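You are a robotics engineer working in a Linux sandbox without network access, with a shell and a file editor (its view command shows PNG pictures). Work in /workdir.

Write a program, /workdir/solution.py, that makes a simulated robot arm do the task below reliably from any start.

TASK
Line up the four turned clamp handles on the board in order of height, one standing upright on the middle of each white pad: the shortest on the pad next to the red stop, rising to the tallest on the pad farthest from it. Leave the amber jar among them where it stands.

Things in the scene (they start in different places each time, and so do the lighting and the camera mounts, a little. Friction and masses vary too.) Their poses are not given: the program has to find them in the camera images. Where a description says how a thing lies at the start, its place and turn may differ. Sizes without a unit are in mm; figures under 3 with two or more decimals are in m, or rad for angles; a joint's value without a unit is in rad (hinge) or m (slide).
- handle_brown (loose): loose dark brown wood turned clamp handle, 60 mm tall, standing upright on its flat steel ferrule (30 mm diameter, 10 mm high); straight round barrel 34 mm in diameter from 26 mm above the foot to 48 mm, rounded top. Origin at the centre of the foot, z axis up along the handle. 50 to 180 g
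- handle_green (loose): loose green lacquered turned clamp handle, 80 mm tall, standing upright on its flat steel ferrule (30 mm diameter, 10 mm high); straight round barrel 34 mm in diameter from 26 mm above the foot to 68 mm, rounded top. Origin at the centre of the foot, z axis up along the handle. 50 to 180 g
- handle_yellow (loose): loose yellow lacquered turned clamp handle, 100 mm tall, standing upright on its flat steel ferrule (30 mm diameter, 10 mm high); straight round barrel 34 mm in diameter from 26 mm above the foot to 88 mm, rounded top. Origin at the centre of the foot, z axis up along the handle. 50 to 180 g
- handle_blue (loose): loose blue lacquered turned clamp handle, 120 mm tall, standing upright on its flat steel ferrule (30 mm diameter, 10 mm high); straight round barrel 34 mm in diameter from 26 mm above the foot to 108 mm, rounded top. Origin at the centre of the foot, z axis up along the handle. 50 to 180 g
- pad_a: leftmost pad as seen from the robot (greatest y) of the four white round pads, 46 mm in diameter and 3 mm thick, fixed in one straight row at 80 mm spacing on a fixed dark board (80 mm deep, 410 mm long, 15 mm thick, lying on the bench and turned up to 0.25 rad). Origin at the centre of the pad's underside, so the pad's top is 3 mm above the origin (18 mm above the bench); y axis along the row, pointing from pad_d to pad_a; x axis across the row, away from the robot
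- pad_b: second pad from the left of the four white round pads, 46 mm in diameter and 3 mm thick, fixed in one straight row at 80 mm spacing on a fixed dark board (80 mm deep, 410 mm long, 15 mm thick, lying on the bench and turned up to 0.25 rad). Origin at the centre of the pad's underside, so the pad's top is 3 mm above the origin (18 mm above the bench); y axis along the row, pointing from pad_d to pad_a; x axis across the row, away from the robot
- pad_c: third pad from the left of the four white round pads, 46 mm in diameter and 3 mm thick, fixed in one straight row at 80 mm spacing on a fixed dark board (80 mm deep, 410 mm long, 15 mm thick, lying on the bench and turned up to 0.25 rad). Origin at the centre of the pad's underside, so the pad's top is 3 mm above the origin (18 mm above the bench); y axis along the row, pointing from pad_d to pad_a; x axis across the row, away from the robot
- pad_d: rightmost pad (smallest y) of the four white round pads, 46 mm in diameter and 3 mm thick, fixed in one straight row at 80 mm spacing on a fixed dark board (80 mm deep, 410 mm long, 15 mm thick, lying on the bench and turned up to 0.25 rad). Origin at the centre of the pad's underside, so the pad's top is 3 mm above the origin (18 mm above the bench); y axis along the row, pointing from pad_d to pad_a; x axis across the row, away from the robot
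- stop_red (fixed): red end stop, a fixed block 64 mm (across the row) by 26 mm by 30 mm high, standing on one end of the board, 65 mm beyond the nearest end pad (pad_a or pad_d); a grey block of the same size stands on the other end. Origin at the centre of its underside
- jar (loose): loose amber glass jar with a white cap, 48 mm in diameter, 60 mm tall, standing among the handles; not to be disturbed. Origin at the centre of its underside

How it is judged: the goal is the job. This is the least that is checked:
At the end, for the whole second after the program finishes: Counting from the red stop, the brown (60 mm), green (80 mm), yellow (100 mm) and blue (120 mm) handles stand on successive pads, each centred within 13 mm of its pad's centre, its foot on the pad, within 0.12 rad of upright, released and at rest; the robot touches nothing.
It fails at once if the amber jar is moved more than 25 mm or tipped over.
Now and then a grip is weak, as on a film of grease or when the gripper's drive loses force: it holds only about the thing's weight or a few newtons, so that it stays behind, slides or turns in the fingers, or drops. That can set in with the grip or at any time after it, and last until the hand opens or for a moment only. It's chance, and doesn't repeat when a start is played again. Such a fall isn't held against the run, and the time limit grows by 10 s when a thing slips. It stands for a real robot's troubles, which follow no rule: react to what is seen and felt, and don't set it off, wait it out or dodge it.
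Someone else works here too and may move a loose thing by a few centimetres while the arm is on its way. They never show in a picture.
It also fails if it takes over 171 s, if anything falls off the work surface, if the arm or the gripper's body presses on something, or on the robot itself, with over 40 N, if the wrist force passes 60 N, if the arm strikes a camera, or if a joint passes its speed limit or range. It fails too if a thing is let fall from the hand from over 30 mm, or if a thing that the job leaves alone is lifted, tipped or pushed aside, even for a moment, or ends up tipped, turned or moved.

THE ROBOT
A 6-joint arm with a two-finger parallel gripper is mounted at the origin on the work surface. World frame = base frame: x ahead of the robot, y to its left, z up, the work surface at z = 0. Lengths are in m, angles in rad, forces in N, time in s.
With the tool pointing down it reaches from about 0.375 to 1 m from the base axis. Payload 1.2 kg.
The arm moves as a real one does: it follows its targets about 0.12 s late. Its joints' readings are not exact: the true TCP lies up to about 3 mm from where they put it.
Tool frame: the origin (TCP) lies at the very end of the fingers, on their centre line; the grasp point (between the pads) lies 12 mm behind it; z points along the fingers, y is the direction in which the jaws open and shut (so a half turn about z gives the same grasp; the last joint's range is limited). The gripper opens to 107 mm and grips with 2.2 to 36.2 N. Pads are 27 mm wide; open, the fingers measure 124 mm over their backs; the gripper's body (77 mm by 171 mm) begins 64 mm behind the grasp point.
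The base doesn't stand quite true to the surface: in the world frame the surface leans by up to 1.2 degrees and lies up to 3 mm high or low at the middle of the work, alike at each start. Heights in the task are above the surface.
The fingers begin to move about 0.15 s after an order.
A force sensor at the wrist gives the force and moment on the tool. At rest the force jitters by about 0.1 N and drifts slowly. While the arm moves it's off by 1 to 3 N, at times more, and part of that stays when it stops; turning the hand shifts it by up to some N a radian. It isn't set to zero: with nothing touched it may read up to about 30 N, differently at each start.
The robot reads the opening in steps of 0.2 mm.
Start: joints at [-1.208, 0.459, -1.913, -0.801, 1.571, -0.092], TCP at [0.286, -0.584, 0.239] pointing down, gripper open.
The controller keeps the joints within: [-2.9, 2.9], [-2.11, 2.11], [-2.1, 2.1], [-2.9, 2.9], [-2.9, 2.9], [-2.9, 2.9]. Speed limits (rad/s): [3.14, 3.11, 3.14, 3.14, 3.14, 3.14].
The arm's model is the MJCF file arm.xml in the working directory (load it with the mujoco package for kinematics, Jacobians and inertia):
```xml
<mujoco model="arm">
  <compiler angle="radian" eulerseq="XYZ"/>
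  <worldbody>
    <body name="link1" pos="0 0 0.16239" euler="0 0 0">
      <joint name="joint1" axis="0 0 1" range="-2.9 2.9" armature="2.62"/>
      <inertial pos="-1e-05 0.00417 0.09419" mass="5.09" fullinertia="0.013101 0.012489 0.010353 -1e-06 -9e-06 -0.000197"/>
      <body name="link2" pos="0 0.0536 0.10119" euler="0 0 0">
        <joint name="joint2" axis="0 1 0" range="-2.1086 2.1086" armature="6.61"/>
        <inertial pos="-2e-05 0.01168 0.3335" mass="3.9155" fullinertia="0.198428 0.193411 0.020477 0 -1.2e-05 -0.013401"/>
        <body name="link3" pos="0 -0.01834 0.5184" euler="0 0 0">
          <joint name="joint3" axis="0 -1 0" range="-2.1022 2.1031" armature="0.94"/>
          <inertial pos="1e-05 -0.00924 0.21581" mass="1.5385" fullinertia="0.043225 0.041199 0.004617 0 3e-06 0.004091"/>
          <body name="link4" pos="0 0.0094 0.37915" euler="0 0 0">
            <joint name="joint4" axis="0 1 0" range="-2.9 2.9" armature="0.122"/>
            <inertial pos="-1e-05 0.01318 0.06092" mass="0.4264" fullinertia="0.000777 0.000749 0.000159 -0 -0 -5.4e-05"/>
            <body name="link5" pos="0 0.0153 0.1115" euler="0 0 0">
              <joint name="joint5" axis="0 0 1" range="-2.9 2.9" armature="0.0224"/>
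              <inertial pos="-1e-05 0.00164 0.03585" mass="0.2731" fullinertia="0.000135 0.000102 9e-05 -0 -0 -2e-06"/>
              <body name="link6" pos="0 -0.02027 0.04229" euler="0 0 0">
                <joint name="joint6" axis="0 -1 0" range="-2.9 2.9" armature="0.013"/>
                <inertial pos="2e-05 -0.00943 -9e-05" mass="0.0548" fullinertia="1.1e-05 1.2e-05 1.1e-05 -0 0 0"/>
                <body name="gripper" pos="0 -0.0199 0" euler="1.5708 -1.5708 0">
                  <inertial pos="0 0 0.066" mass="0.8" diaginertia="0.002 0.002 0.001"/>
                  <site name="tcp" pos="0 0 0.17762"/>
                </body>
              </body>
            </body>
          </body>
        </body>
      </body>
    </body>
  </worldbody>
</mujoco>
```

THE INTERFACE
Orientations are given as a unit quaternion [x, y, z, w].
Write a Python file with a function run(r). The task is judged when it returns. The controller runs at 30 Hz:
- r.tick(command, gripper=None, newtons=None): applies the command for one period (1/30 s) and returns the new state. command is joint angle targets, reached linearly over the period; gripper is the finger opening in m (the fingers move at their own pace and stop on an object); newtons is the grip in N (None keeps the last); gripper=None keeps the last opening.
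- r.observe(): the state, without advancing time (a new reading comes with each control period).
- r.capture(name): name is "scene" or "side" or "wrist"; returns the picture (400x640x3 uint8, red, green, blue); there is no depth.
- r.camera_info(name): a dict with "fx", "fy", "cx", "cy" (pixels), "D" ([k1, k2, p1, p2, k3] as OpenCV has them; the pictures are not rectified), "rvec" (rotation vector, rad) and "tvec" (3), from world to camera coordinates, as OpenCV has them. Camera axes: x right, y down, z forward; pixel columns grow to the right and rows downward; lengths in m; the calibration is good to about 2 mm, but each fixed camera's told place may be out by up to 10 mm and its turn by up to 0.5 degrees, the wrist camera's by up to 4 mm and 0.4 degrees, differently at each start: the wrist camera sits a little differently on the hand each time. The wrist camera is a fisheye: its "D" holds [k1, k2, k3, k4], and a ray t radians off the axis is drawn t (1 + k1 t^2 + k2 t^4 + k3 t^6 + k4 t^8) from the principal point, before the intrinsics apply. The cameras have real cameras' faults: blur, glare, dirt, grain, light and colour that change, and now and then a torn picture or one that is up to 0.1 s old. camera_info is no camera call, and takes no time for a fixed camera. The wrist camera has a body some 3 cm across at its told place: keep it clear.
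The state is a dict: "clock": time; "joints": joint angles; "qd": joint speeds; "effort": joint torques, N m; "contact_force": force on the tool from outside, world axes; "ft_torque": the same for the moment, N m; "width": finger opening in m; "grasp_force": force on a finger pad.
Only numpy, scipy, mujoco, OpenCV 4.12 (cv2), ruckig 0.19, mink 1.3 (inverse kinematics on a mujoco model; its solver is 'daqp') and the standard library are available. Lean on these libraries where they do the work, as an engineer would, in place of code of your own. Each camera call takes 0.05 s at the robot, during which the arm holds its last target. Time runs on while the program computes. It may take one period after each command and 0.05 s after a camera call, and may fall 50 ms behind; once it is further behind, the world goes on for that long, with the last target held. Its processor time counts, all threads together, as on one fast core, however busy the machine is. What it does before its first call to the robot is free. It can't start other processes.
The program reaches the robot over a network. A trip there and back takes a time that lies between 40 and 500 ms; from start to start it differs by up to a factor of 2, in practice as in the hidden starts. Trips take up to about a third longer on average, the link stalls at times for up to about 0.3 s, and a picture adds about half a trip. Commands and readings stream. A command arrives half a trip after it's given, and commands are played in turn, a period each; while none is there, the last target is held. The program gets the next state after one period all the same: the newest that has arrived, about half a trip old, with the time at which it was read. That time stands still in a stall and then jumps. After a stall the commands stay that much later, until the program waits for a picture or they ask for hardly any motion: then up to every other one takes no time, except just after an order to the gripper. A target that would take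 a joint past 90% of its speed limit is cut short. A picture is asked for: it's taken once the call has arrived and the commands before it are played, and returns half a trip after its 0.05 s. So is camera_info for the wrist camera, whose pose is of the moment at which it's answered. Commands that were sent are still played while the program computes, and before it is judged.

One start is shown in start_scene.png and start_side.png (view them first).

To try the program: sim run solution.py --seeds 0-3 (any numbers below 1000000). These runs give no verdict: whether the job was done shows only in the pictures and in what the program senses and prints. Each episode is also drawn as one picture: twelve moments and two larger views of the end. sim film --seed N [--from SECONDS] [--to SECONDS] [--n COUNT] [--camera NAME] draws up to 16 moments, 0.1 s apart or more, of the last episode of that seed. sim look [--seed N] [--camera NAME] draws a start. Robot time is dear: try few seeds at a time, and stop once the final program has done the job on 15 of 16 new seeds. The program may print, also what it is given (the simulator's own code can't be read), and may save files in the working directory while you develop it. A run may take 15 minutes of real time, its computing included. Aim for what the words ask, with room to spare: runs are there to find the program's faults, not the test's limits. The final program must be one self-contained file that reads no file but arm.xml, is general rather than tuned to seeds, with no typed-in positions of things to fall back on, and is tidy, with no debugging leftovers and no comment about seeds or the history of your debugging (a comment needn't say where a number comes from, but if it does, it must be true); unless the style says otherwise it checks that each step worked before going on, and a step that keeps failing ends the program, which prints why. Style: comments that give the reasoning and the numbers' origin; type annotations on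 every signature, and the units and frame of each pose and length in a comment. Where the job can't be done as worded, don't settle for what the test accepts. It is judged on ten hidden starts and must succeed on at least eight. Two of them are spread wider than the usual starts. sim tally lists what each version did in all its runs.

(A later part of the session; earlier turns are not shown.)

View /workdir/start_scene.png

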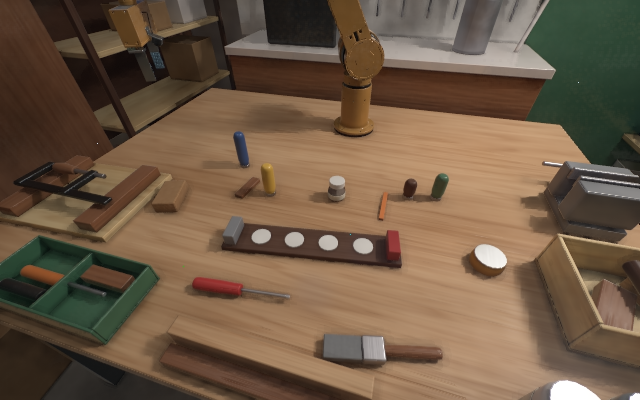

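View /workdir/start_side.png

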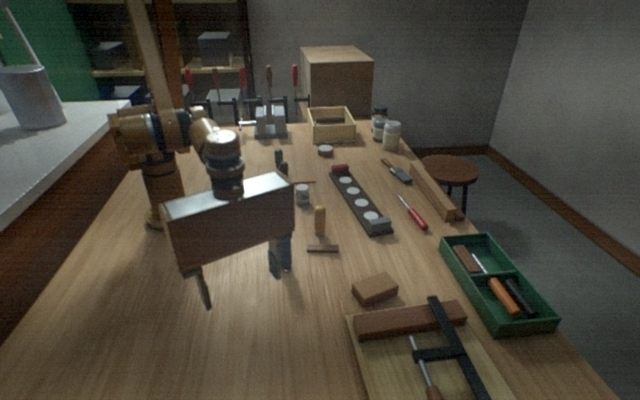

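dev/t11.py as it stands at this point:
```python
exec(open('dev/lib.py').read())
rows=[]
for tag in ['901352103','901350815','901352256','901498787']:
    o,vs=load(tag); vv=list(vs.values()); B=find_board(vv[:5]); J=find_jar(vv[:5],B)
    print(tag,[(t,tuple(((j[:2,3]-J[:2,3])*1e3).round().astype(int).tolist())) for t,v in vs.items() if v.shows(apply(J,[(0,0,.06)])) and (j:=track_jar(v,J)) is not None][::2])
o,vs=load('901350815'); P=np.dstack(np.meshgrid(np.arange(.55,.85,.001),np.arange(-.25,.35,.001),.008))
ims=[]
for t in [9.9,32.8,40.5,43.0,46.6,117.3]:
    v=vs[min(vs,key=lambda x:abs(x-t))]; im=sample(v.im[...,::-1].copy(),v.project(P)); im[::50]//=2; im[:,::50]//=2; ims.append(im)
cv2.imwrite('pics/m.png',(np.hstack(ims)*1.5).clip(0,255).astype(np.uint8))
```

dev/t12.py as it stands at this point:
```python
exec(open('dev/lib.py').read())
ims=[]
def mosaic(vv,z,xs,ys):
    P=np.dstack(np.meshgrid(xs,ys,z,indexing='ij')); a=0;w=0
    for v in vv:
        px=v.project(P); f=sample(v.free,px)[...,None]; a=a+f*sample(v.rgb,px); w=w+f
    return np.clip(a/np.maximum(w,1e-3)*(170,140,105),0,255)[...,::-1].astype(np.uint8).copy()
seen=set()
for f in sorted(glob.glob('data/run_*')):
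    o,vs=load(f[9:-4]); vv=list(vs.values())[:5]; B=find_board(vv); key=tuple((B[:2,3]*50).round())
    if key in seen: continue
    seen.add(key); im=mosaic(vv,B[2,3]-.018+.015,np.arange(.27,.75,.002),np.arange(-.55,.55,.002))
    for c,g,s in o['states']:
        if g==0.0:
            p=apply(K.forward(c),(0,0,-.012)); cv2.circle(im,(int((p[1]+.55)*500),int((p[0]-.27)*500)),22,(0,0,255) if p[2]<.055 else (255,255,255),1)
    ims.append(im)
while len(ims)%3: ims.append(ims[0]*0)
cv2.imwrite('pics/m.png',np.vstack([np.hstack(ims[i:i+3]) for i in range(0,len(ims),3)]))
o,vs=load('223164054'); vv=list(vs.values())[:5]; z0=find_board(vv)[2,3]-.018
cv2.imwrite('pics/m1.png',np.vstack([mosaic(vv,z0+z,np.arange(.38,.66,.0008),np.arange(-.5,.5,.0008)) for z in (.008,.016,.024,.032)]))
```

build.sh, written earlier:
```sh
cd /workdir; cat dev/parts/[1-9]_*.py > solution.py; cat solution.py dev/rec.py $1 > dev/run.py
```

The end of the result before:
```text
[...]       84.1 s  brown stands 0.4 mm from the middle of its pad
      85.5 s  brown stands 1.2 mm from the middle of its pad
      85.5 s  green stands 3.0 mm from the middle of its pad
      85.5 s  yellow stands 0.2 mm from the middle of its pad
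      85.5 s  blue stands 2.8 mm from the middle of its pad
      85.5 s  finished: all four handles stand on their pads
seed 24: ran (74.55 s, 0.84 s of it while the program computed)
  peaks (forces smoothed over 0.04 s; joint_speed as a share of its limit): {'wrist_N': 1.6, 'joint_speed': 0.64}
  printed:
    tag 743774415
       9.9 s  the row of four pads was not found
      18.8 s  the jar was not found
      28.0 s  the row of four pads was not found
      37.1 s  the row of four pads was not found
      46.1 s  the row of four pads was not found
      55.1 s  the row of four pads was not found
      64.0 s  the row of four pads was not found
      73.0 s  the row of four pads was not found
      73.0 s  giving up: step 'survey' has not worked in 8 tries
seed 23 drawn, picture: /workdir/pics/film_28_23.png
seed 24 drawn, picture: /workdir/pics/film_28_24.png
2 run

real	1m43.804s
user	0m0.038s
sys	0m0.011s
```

```bash
cd /workdir && cat dev/show.py dev/lib.py dev/t4.py; python dev/show.py 743774415 0 20
```

View /workdir/pics/m.png

```text
import pickle,sys,cv2,numpy as np,glob
f=sys.argv[1]; o=pickle.load(open(f'data/run_{f}.pkl','rb'))
t0,t1=(float(x) for x in sys.argv[2:4]) if len(sys.argv)>2 else (0,1e9)
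ims=[]
for n,im,s in o['pics']:
    if t0<=s['clock']<=t1:
        im=im[...,::-1].copy(); cv2.putText(im,f"{s['clock']:.1f}",(5,25),0,.8,(255,255,255),2); ims.append(im)
c=4 if len(ims)>6 else 2
while len(ims)%c: ims.append(ims[0]*0)
m=np.vstack([np.hstack(ims[i:i+c]) for i in range(0,len(ims),c)])
if c==4: m=cv2.resize(m,None,fx=.72,fy=.72,interpolation=cv2.INTER_AREA)
cv2.imwrite('pics/m.png',m)
import sys,pickle,glob,time; sys.path.insert(0,'.')
from solution import *
np.set_printoptions(precision=4,suppress=True,linewidth=170)
K=Kinematics()
def load(tag):
    o=pickle.load(open(f'data/run_{tag}.pkl','rb')); ci,s=o['info']['wrist']
    mount=np.linalg.inv(K.forward(s['joints']))@np.linalg.inv(pose(ci['tvec'],ci['rvec']))
    vs={}
    for n,im,s in o['pics']:
        if n=='wrist':
            v=View(im,ci,mount,K.forward(s['joints']),s['width']); v.im=im; vs[round(s['clock'],1)]=v
    return o,vs
def crop(v,name,T,S=3,w=130,h=260,edges=True):
    c=v.project(apply(T,[(0,0,HEIGHT.get(name,.06)*.62)]))[0]
    im=cv2.resize(cv2.getRectSubPix(v.im[...,::-1].copy(),(w,h),tuple(c)),None,fx=S,fy=S,interpolation=cv2.INTER_CUBIC)
    im=(255*np.clip(im/np.percentile(im,99),0,1)**.75).astype(np.uint8)
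    f=lambda u: tuple((((u-c+(w/2,h/2))*S-.5)*16).astype(int))
    p,n,e,ok=find_edges(v,name,T,3)
    for u in v.project(apply(T,p)): cv2.circle(im,f(u),12,(255,0,255),-1,cv2.LINE_AA,4)
    if edges:
        for u in e[ok]: cv2.circle(im,f(u),12,(0,255,0),-1,cv2.LINE_AA,4)
    return im
def trace(o,t0,t1,step=1):
    for c,g,s in [x for x in o['states'] if t0<=x[2]['clock']<=t1][::step]:
        print(f"{s['clock']:.2f} cmd z {K.forward(c)[2,3]*1e3:.1f} at {K.forward(s['joints'])[:3,3]*1e3} F {s['contact_force'].round(1)} M {s['ft_torque'].round(2)} w {s['width']*1e3:.1f} gf {s['grasp_force']:.1f} {g}")
def episodes():
    """per run: views, board, and per grip: name, close time, open time, nominal load, foot"""
    for f in sorted(glob.glob('data/run_*')):
        tag=f[9:-4]
        if tag in SKIP: continue
        o,vs=load(tag); B=find_board(list(vs.values())[:5]); grips_=[]; cur=None
        for c,g,s in o['states']:
            if g==0.0: cur=[s['clock'],K.forward(c)]
            elif g is not None and cur: 
                T=cur[1]; h=apply(T,(0,0,-.012))[2]-(B[2,3]-.019); end=apply(K.forward(c),(0,0,-.012))
                name=min(HEIGHT,key=lambda n:min(abs(h-x) for x in ([grips(n,False)[0][1][2,3]+.011],[grips(n,False)[0][1][2,3]+.029])[h>0 and bool(over_board(B,T[:3,3]))]))
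                grips_.append((name,cur[0],s['clock'],T,end)); cur=None
        yield tag,o,vs,B,grips_
SKIP=set()
exec(open('dev/lib.py').read())
def loadp(f):
    o=[x for x in pickle.load(open(f,'rb')) if x[0]=='wrist'][-4:]; out=[]
    for n,im,ci,s in o:
        T=K.forward(s['joints']); out.append(View(im,ci,np.linalg.inv(T)@np.linalg.inv(pose(ci['tvec'],ci['rvec'])),T,s['width']))
    return out
sets=[(f,loadp(f)) for f in sorted(glob.glob('data/survey*'))+glob.glob('data/probeb*')]+[(f,list(load(f[9:-4])[1].values())[:5]) for f in sorted(glob.glob('data/run_*'))]
for f,v in sets:
    t=time.process_time(); B=find_board(v); J=find_jar(v,B); o=[J]; out=[]
    for name in reversed(HEIGHT):
        A=find_handle(v,name,B,o,False); a=most_confident(A); o.append(a.pose); out.append(a)
    t1=time.process_time(); o=[J]; s=''
    for name,a in zip(reversed(HEIGHT),out):
        b=most_confident(x for x in find_handle(v,name,B,o,True) if distance(x.pose,a.pose)>.006); o.append(a.pose); s+=f' {a.confidence:.2f}/{b.confidence:.2f}/{distance(a.pose,b.pose)*1e3:3.0f}'
    print(f[-13:],J[:2,3],round(fit_outline(v,'jar',J,STANDING_SPREAD).confidence,2),s,round(t1-t,2),round(time.process_time()-t1,2))
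```

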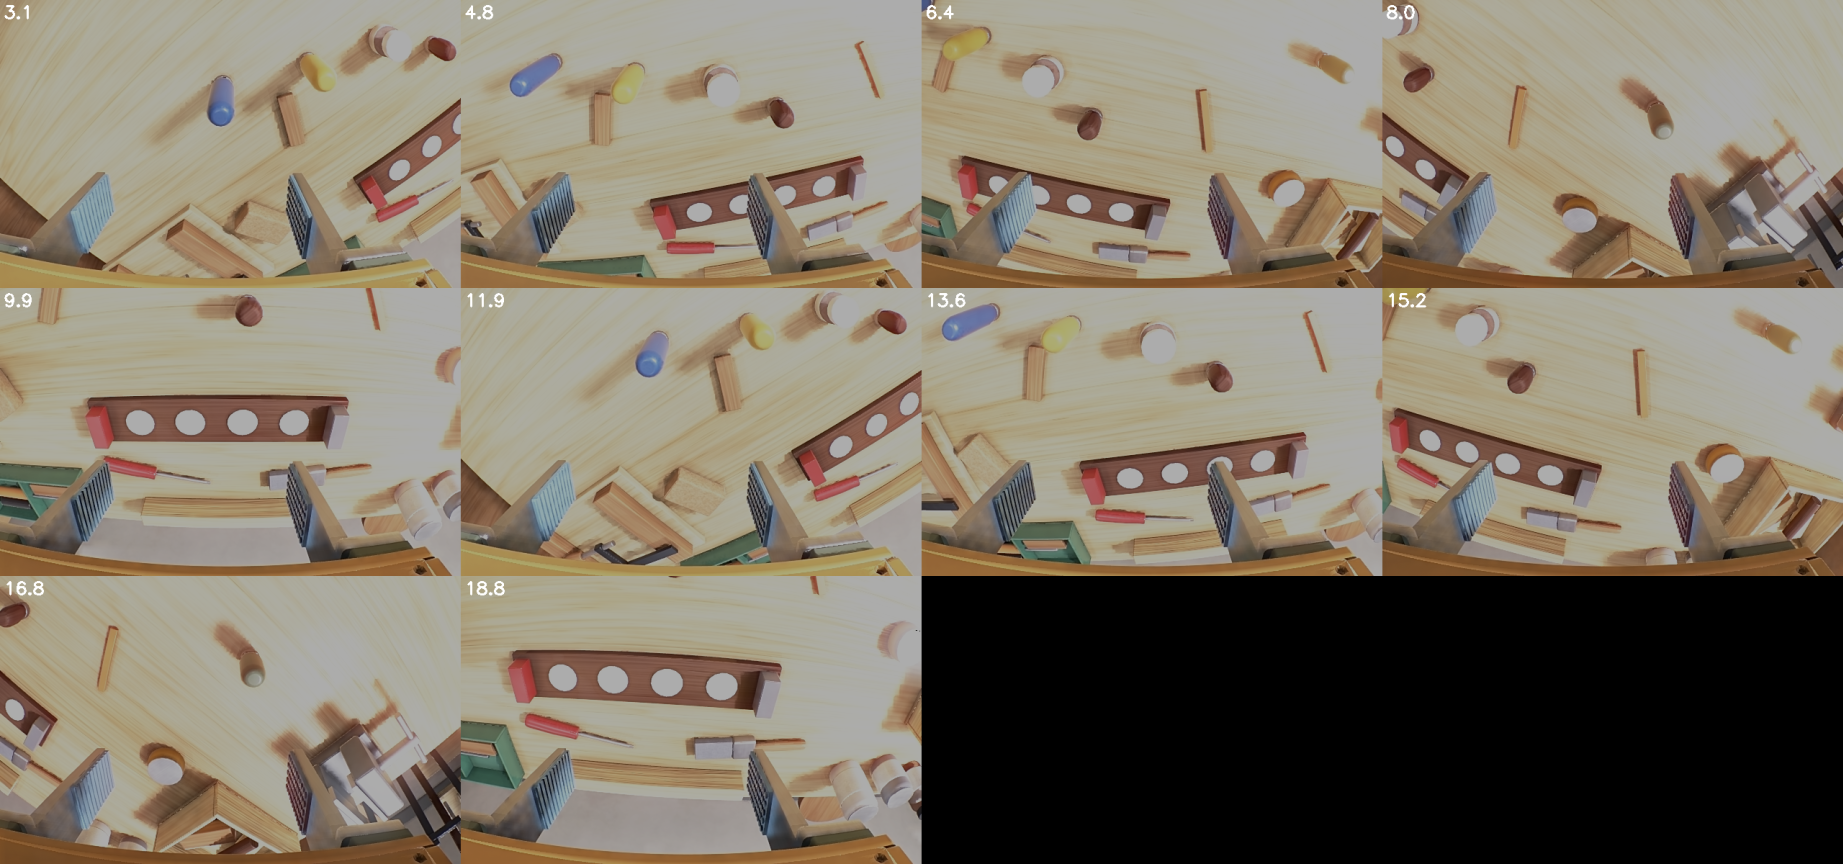

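```bash
cd /workdir && cat > dev/t11.py <<'E'
exec(open('dev/lib.py').read())
o,vs=load('743774415'); V=list(vs.values())
rows=[]
for v in V[:5]:
    rows.append(np.hstack([v.im[...,::-1],cv2.cvtColor((v.colour('board')*255).astype(np.uint8),8),np.dstack([(v.colour(n)*255).astype(np.uint8) for n in ('blue','green','yellow')])]))
cv2.imwrite('pics/m.png',np.vstack(rows[1:5]))
for v,pts in ((V[1],dict(pad=(331,295),cap=(365,125),bench=(200,220),bench2=(560,180),yellow=(235,120),blue=(100,105),brown=(445,157),board=(400,262))),(V[3],dict(green=(380,158),green2=(384,170),gtop=(386,180),bench=(300,180),bench2=(450,150),tin=(270,305))),(V[2],dict(green=(572,92),bench=(500,120)))):
    for k,(x,y) in pts.items(): print(k,v.im[y-1:y+2,x-1:x+2].mean((0,1)).round(),np.log(v.rgb[y,x]).round(2))
    print('max',np.percentile(v.im.reshape(-1,3),99.5,axis=0))
E
python dev/t11.py; sim look --seed 24 --camera scene; sim look --seed 24 --camera side
```

View /workdir/pics/m.png

```text
pad [172. 172. 172.] [0.01 0.03 0.16]
cap [172. 172. 172.] [0.   0.02 0.12]
bench [170. 161. 133.] [-0.01 -0.02 -0.05]
bench2 [172. 172. 163.] [0.   0.01 0.03]
yellow [171. 171. 115.] [-0.    0.02 -0.24]
blue [100. 118. 165.] [-0.51 -0.33  0.11]
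brown [88. 49. 38.] [-0.63 -1.14 -1.25]
board [87. 75. 75.] [-0.65 -0.77 -0.67]
max [172. 172. 172.]
green [109.  78.  54.] [-0.43 -0.71 -0.95]
green2 [103.  70.  48.] [-0.48 -0.81 -1.04]
gtop [149. 146. 133.] [-0.14 -0.14 -0.13]
bench [171. 166. 146.] [0. 0. 0.]
bench2 [172. 172. 170.] [0.   0.02 0.09]
tin [161. 158. 164.] [-0.05 -0.03  0.13]
max [172. 172. 172.]
green [146. 111.  66.] [-0.15 -0.41 -0.86]
bench [172. 172. 165.] [0.   0.01 0.03]
max [172. 172. 172.]
picture: /workdir/pics/look_11.png
picture: /workdir/pics/look_12.png
```

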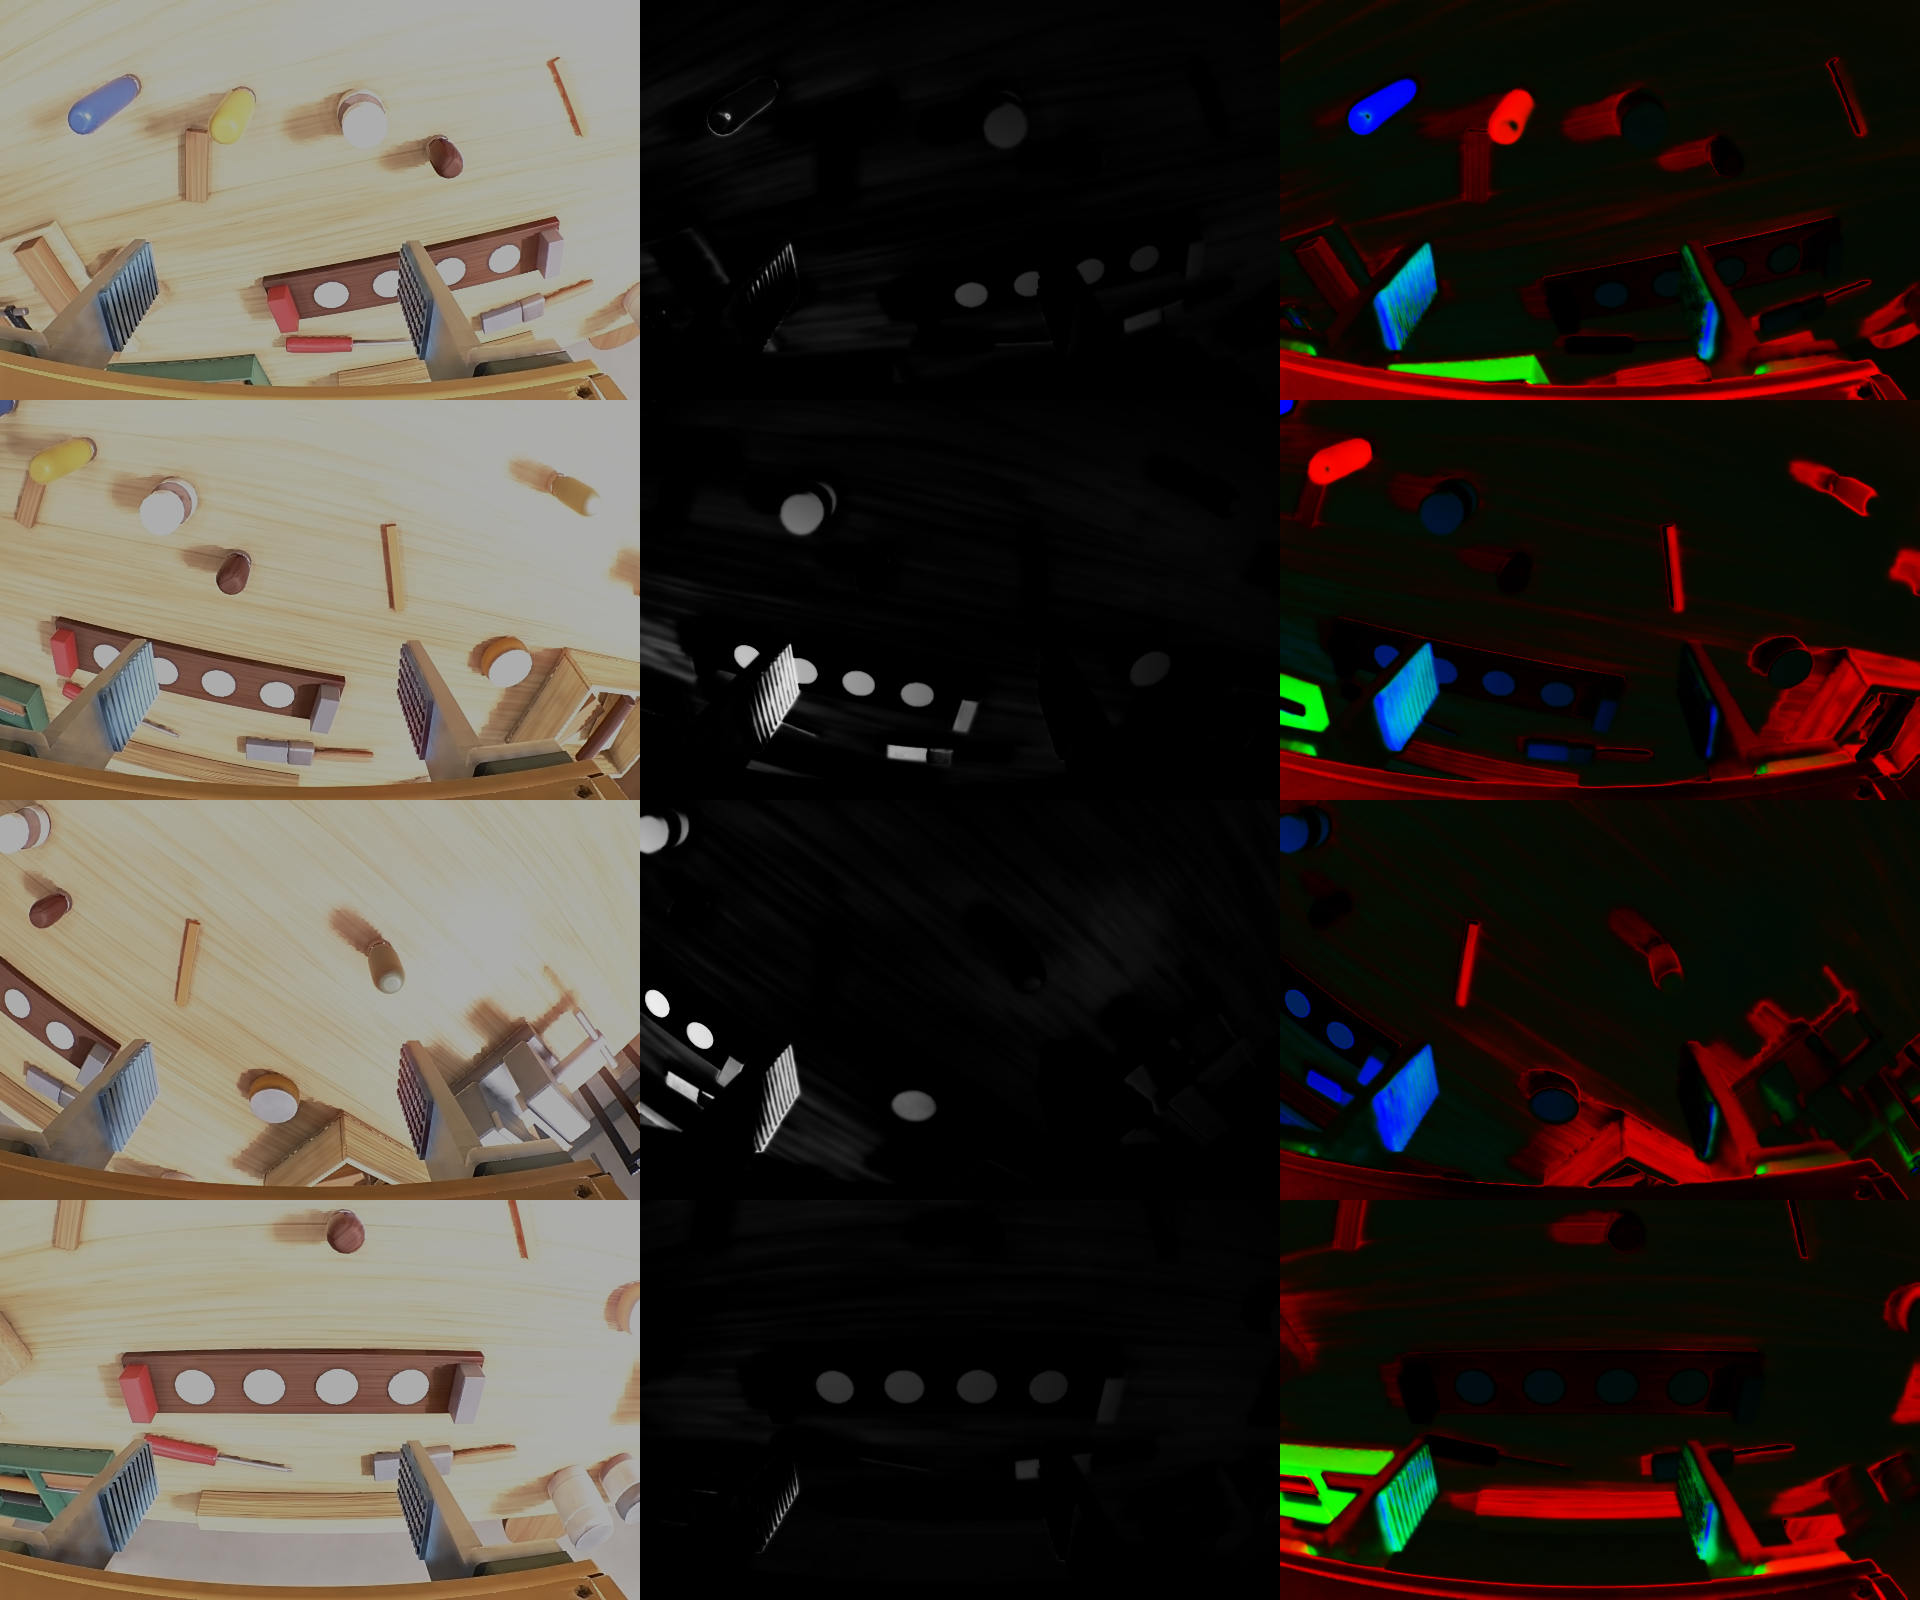

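View /workdir/pics/look_11.png

View /workdir/pics/look_12.png

```bash
cd /workdir && sim --help; sim look --help; sim tally | tail -40; ls data | wc -l
```

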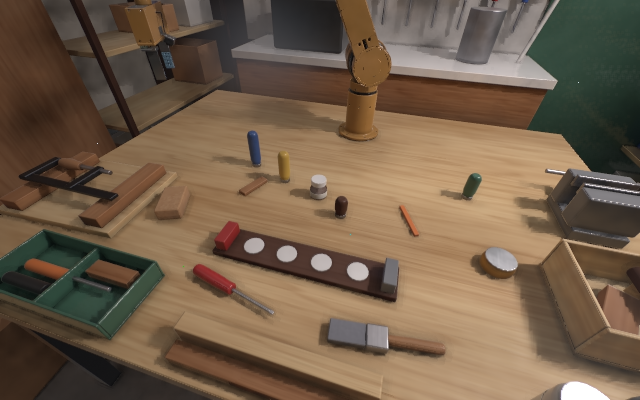

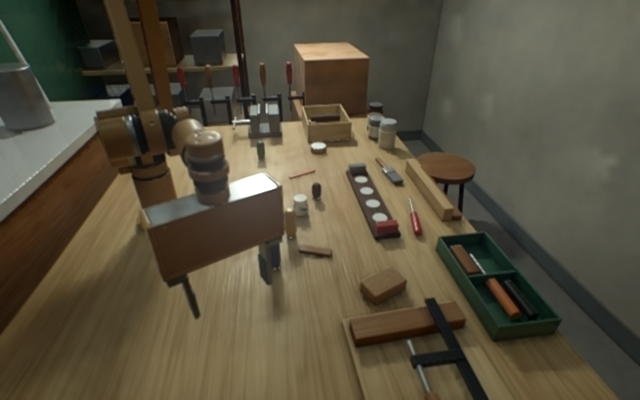

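```text
usage: sim [-h] {run,look,film,tally} ...

positional arguments:
  {run,look,film,tally}

options:
  -h, --help            show this help message and exit
usage: sim look [-h] [--seed SEED] [--camera CAMERA]

options:
  -h, --help       show this help message and exit
  --seed SEED
  --camera CAMERA
version 1, dev/probe.py: 1 runs, on seeds 3; peak wrist force 1 N, highest fall 0 mm, largest shift of a thing to be left alone 0 mm
version 2, dev/probe2.py: 1 runs, on seeds 2; peak wrist force 1 N, highest fall 0 mm, largest shift of a thing to be left alone 0 mm
version 3, dev/probe3.py: 6 runs, on seeds 4-9; peak wrist force 1 N, highest fall 0 mm, largest shift of a thing to be left alone 0 mm
version 4, dev/run.py: 1 runs, on seeds 3; peak wrist force 17 N, highest fall 0 mm, largest shift of a thing to be left alone 0 mm
version 5, dev/run.py: 4 runs, on seeds 10-13; peak wrist force 22 N, highest fall 0 mm, largest shift of a thing to be left alone 0 mm
version 6, dev/run.py: 4 runs, on seeds 14-17; peak wrist force 23 N, highest fall 0 mm, largest shift of a thing to be left alone 0 mm
version 7, dev/run.py: 4 runs, on seeds 15-18; peak wrist force 21 N, highest fall 20 mm, largest shift of a thing to be left alone 17 mm
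version 8, dev/fold.py: 1 runs, on seeds 3; peak wrist force 1 N, highest fall 0 mm, largest shift of a thing to be left alone 0 mm
version 9, dev/run.py: 4 runs, on seeds 19-22; peak wrist force 21 N, highest fall 0 mm, largest shift of a thing to be left alone 0 mm
version 10, dev/run.py: 2 runs, on seeds 23-24; peak wrist force 13 N, highest fall 0 mm, largest shift of a thing to be left alone 0 mm
The program as it stands hasn't run.
27
```

```bash
cd /workdir && time (for s in 15 24 23 22; do sim look --seed $s --camera wrist; done) && python - <<'E'
import cv2,numpy as np
cv2.imwrite('pics/m.png',np.vstack([np.hstack([cv2.imread(f'pics/look_{i}.png') for i in r]) for r in ((13,14),(15,16))]))
E
```

View /workdir/pics/m.png

```text
picture: /workdir/pics/look_13.png
picture: /workdir/pics/look_14.png
picture: /workdir/pics/look_15.png
picture: /workdir/pics/look_16.png

real	0m4.346s
user	0m0.124s
sys	0m0.042s
```

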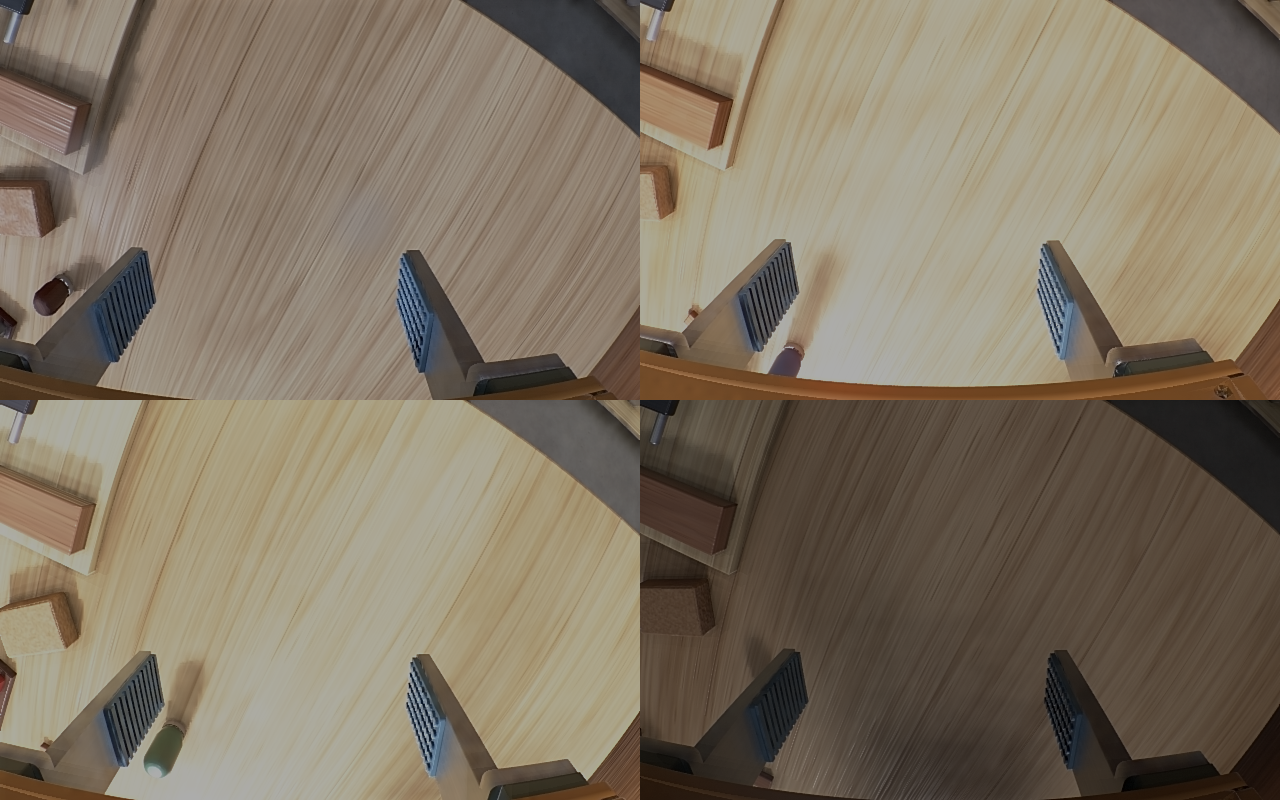

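```bash
cd /workdir && mkdir -p data/looks && for s in $(seq 1000 1079) 3 $(seq 10 24); do f=$(sim look --seed $s --camera wrist | sed 's/picture: //'); mv $f data/looks/w_$s.png; done; python - <<'E'
import cv2,numpy as np,glob
R=[]
for f in glob.glob('data/looks/w_*'):
    im=cv2.imread(f); c=im[60:340,180:400].astype(float); top=np.percentile(im.reshape(-1,3),99.8,axis=0)
    R.append(((c>=top-3).mean((0,1)),int(f[13:-4]),np.median(c,(0,1)),top,im))
R.sort(key=lambda r:-r[0].sum())
for r in R[:30]: print(r[1],r[0].round(2),r[2],r[3])
ims=[cv2.putText(cv2.resize(r[4],(160,100),interpolation=cv2.INTER_AREA),str(r[1]),(2,14),0,.5,(0,0,255),1) for r in R]
cv2.imwrite('pics/m.png',np.vstack([np.hstack(ims[i:i+12]) for i in range(0,96,12)]))
E
```

View /workdir/pics/m.png

```text
24 [0.01 0.14 0.89] [146. 166. 171.] [171. 172. 172.]
1027 [0.   0.01 0.91] [129. 162. 172.] [168. 172. 172.]
23 [0.   0.07 0.71] [139. 163. 171.] [169. 172. 172.]
1062 [0.   0.01 0.55] [142. 162. 169.] [166. 172. 172.]
1004 [0.   0.07 0.47] [124. 162. 168.] [168. 172. 172.]
1069 [0.   0.03 0.27] [122. 153. 166.] [166. 172. 172.]
1042 [0.   0.   0.19] [128. 153. 166.] [164. 171. 172.]
1065 [0.   0.   0.16] [ 89. 139. 163.] [149. 172. 172.]
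1044 [0.   0.   0.05] [125. 149. 162.] [168. 172. 172.]
1002 [0.   0.   0.04] [106. 139. 158.] [149. 167. 172.]
1055 [0.01 0.01 0.01] [106. 128. 144.] [147. 160. 167.]
1056 [0.01 0.01 0.01] [ 79.  99. 119.] [115. 133. 151.]
1024 [0.   0.01 0.01] [103. 141. 148.] [138. 163. 167.]
1071 [0.   0.   0.02] [ 88. 121. 146.] [130. 162. 172.]
1012 [0. 0. 0.] [ 90. 115. 136.] [134. 155. 168.]
1034 [0.   0.   0.01] [ 95. 120. 144.] [153. 166. 172.]
1054 [0. 0. 0.] [104. 125. 146.] [156. 166. 172.]
1023 [0. 0. 0.] [ 79.  97. 116.] [138. 148. 159.]
1013 [0. 0. 0.] [ 97. 125. 146.] [151. 165. 172.]
1079 [0. 0. 0.] [ 99. 124. 150.] [144. 161. 172.]
1048 [0. 0. 0.] [ 98. 126. 146.] [148. 162. 169.]
1007 [0. 0. 0.] [ 86. 110. 130.] [118. 140. 157.]
1009 [0. 0. 0.] [105. 126. 147.] [146. 159. 169.]
1037 [0. 0. 0.] [ 77. 105. 126.] [111. 139. 158.]
1060 [0. 0. 0.] [ 91. 121. 150.] [152. 167. 172.]
1064 [0. 0. 0.] [ 90. 124. 143.] [128.    157.    169.002]
1039 [0. 0. 0.] [ 84. 116. 142.] [126. 157. 171.]
1077 [0. 0. 0.] [ 99. 120. 142.] [143. 159. 168.]
16 [0. 0. 0.] [ 95. 119. 139.] [168. 166. 171.]
1022 [0. 0. 0.] [ 93. 117. 131.] [131. 155. 162.]
```

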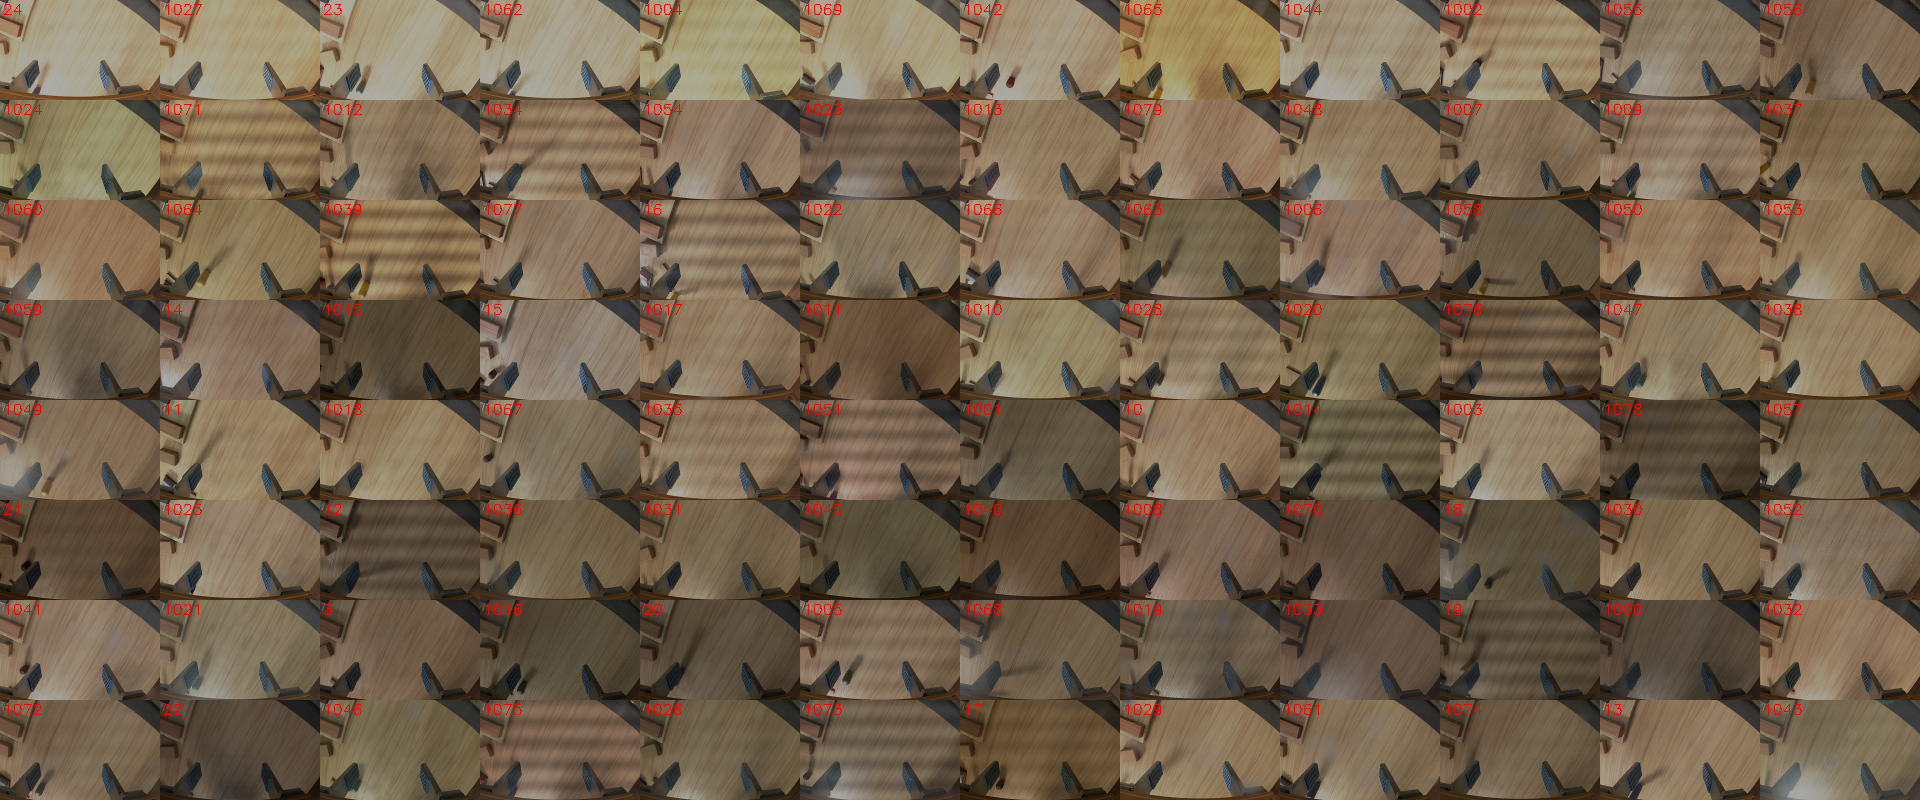

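```bash
cd /workdir && cat > dev/surv.py <<'E'

def _dev(rec):
    job=Job(Robot(rec,Kinematics()))
    rec.capture('scene'); job.robot.tick(FULL_OPENING)
    for spot in SURVEY: job.look_from(viewpoint(*spot))
E
sh dev/build.sh dev/surv.py; for s in 1027 1062 1004 1065 1039 1076 1014 1040; do sim run dev/run.py --seeds $s 2>&1 | grep -E "ran|tag|Error" | tr '\n' ' '; echo; done
```

```text
seed 1027: ran (11.08 s)     tag 497355802 
seed 1062: ran (10.79 s)     tag 512615729 
seed 1004: ran (10.97 s)     tag 526363118 
seed 1065: ran (10.84 s)     tag 540822345 
seed 1039: ran (11.05 s)     tag 554205813 
seed 1076: ran (10.72 s)     tag 570479712 
seed 1014: ran (11.41 s)     tag 583726067 
seed 1040: ran (10.5 s)     tag 598783005
```

```bash
cd /workdir && cat > dev/t12.py <<'E'
exec(open('dev/lib.py').read())
import types
HARD=dict(s24='743774415',s1027='497355802',s1062='512615729',s1004='526363118',s1065='540822345',s1039='554205813',s1076='570479712',s1014='583726067',s1040='598783005')
def survey(V):
    rb=types.SimpleNamespace(kinematics=K,state=dict(clock=0),tick=lambda *a:None); j=Job(rb); it=iter(V); j.look_from=lambda t:next(it); out=[]
    j.say=lambda s:out.append(s.replace(' stands at','').replace(' m (confidence','').replace(')',''))
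    t=time.process_time()
    try: j.survey(0)
    except Failure as e: out.append('FAIL '+str(e))
    return j,' | '.join(out)+f' jar {j.things["jar"][:2,3].round(3) if "jar" in j.things else None} {time.process_time()-t:.1f}s'
if __name__=='__main__':
    rows=[]
    tags=HARD.items() if len(sys.argv)<2 else [(f[9:-4],)*2 for f in sorted(glob.glob('data/run_*'))]
    for s,tag in tags:
        V=list(load(tag)[1].values())
        for k in range(4 if s=='s24' else 1): print(s,survey(V[5*k:5*k+5])[1])
        rows.append(np.hstack([cv2.resize(v.im[...,::-1],None,fx=.6,fy=.6,interpolation=cv2.INTER_AREA) for v in V[:5]]))
    cv2.imwrite('pics/m.png',np.vstack(rows[1:9]))
E
python dev/t12.py
```

View /workdir/pics/m.png

```text
s24 FAIL the row of four pads was not found jar None 0.2s
s24 FAIL the jar was not found jar None 0.6s
s24 FAIL the row of four pads was not found jar None 0.2s
s24 FAIL the row of four pads was not found jar None 0.2s
s1027 blue [ 0.556 -0.049 -0.001] 0.74 | yellow [ 0.435  0.394 -0.001] 0.58 | green [ 0.396 -0.256 -0.   ] 0.67 | brown [ 0.496  0.23  -0.001] 0.83 jar [ 0.469 -0.039] 2.5s
s1062 FAIL the row of four pads was not found jar None 0.1s
s1004 blue [0.492 0.201 0.001] 0.76 | yellow [ 0.553 -0.126  0.001] 0.72 | green [ 0.425  0.238 -0.001] 0.80 | brown [ 0.428 -0.288  0.001] 0.78 jar [0.479 0.05 ] 2.8s
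s1065 blue [ 0.401  0.148 -0.001] 0.75 | yellow [ 0.342 -0.268 -0.   ] 0.78 | green [ 0.463 -0.019  0.   ] 0.78 | brown [ 0.304  0.318 -0.001] 0.84 jar [0.416 0.053] 2.1s
s1039 blue [ 0.498 -0.205 -0.001] 0.88 | yellow [ 0.32  -0.341 -0.   ] 0.82 | green [ 0.352  0.411 -0.002] 0.89 | brown [ 0.376  0.227 -0.002] 0.84 jar [0.451 0.041] 2.1s
s1076 blue [ 0.473 -0.101 -0.005] 0.85 | yellow [ 0.513  0.157 -0.004] 0.87 | green [ 0.338  0.327 -0.004] 0.85 | brown [ 0.433 -0.282 -0.003] 0.74 jar [0.469 0.041] 2.4s
s1014 blue [ 0.446 -0.05  -0.003] 0.88 | yellow [ 0.377 -0.396 -0.001] 0.84 | green [ 0.457  0.228 -0.002] 0.80 | brown [ 0.538  0.212 -0.002] 0.88 jar [0.426 0.027] 2.4s
s1040 blue [ 0.457 -0.111 -0.004] 0.83 | yellow [ 0.369 -0.263 -0.004] 0.82 | green [ 0.434  0.145 -0.004] 0.75 | brown [ 0.361  0.223 -0.004] 0.72 jar [ 0.426 -0.03 ] 2.1s
```

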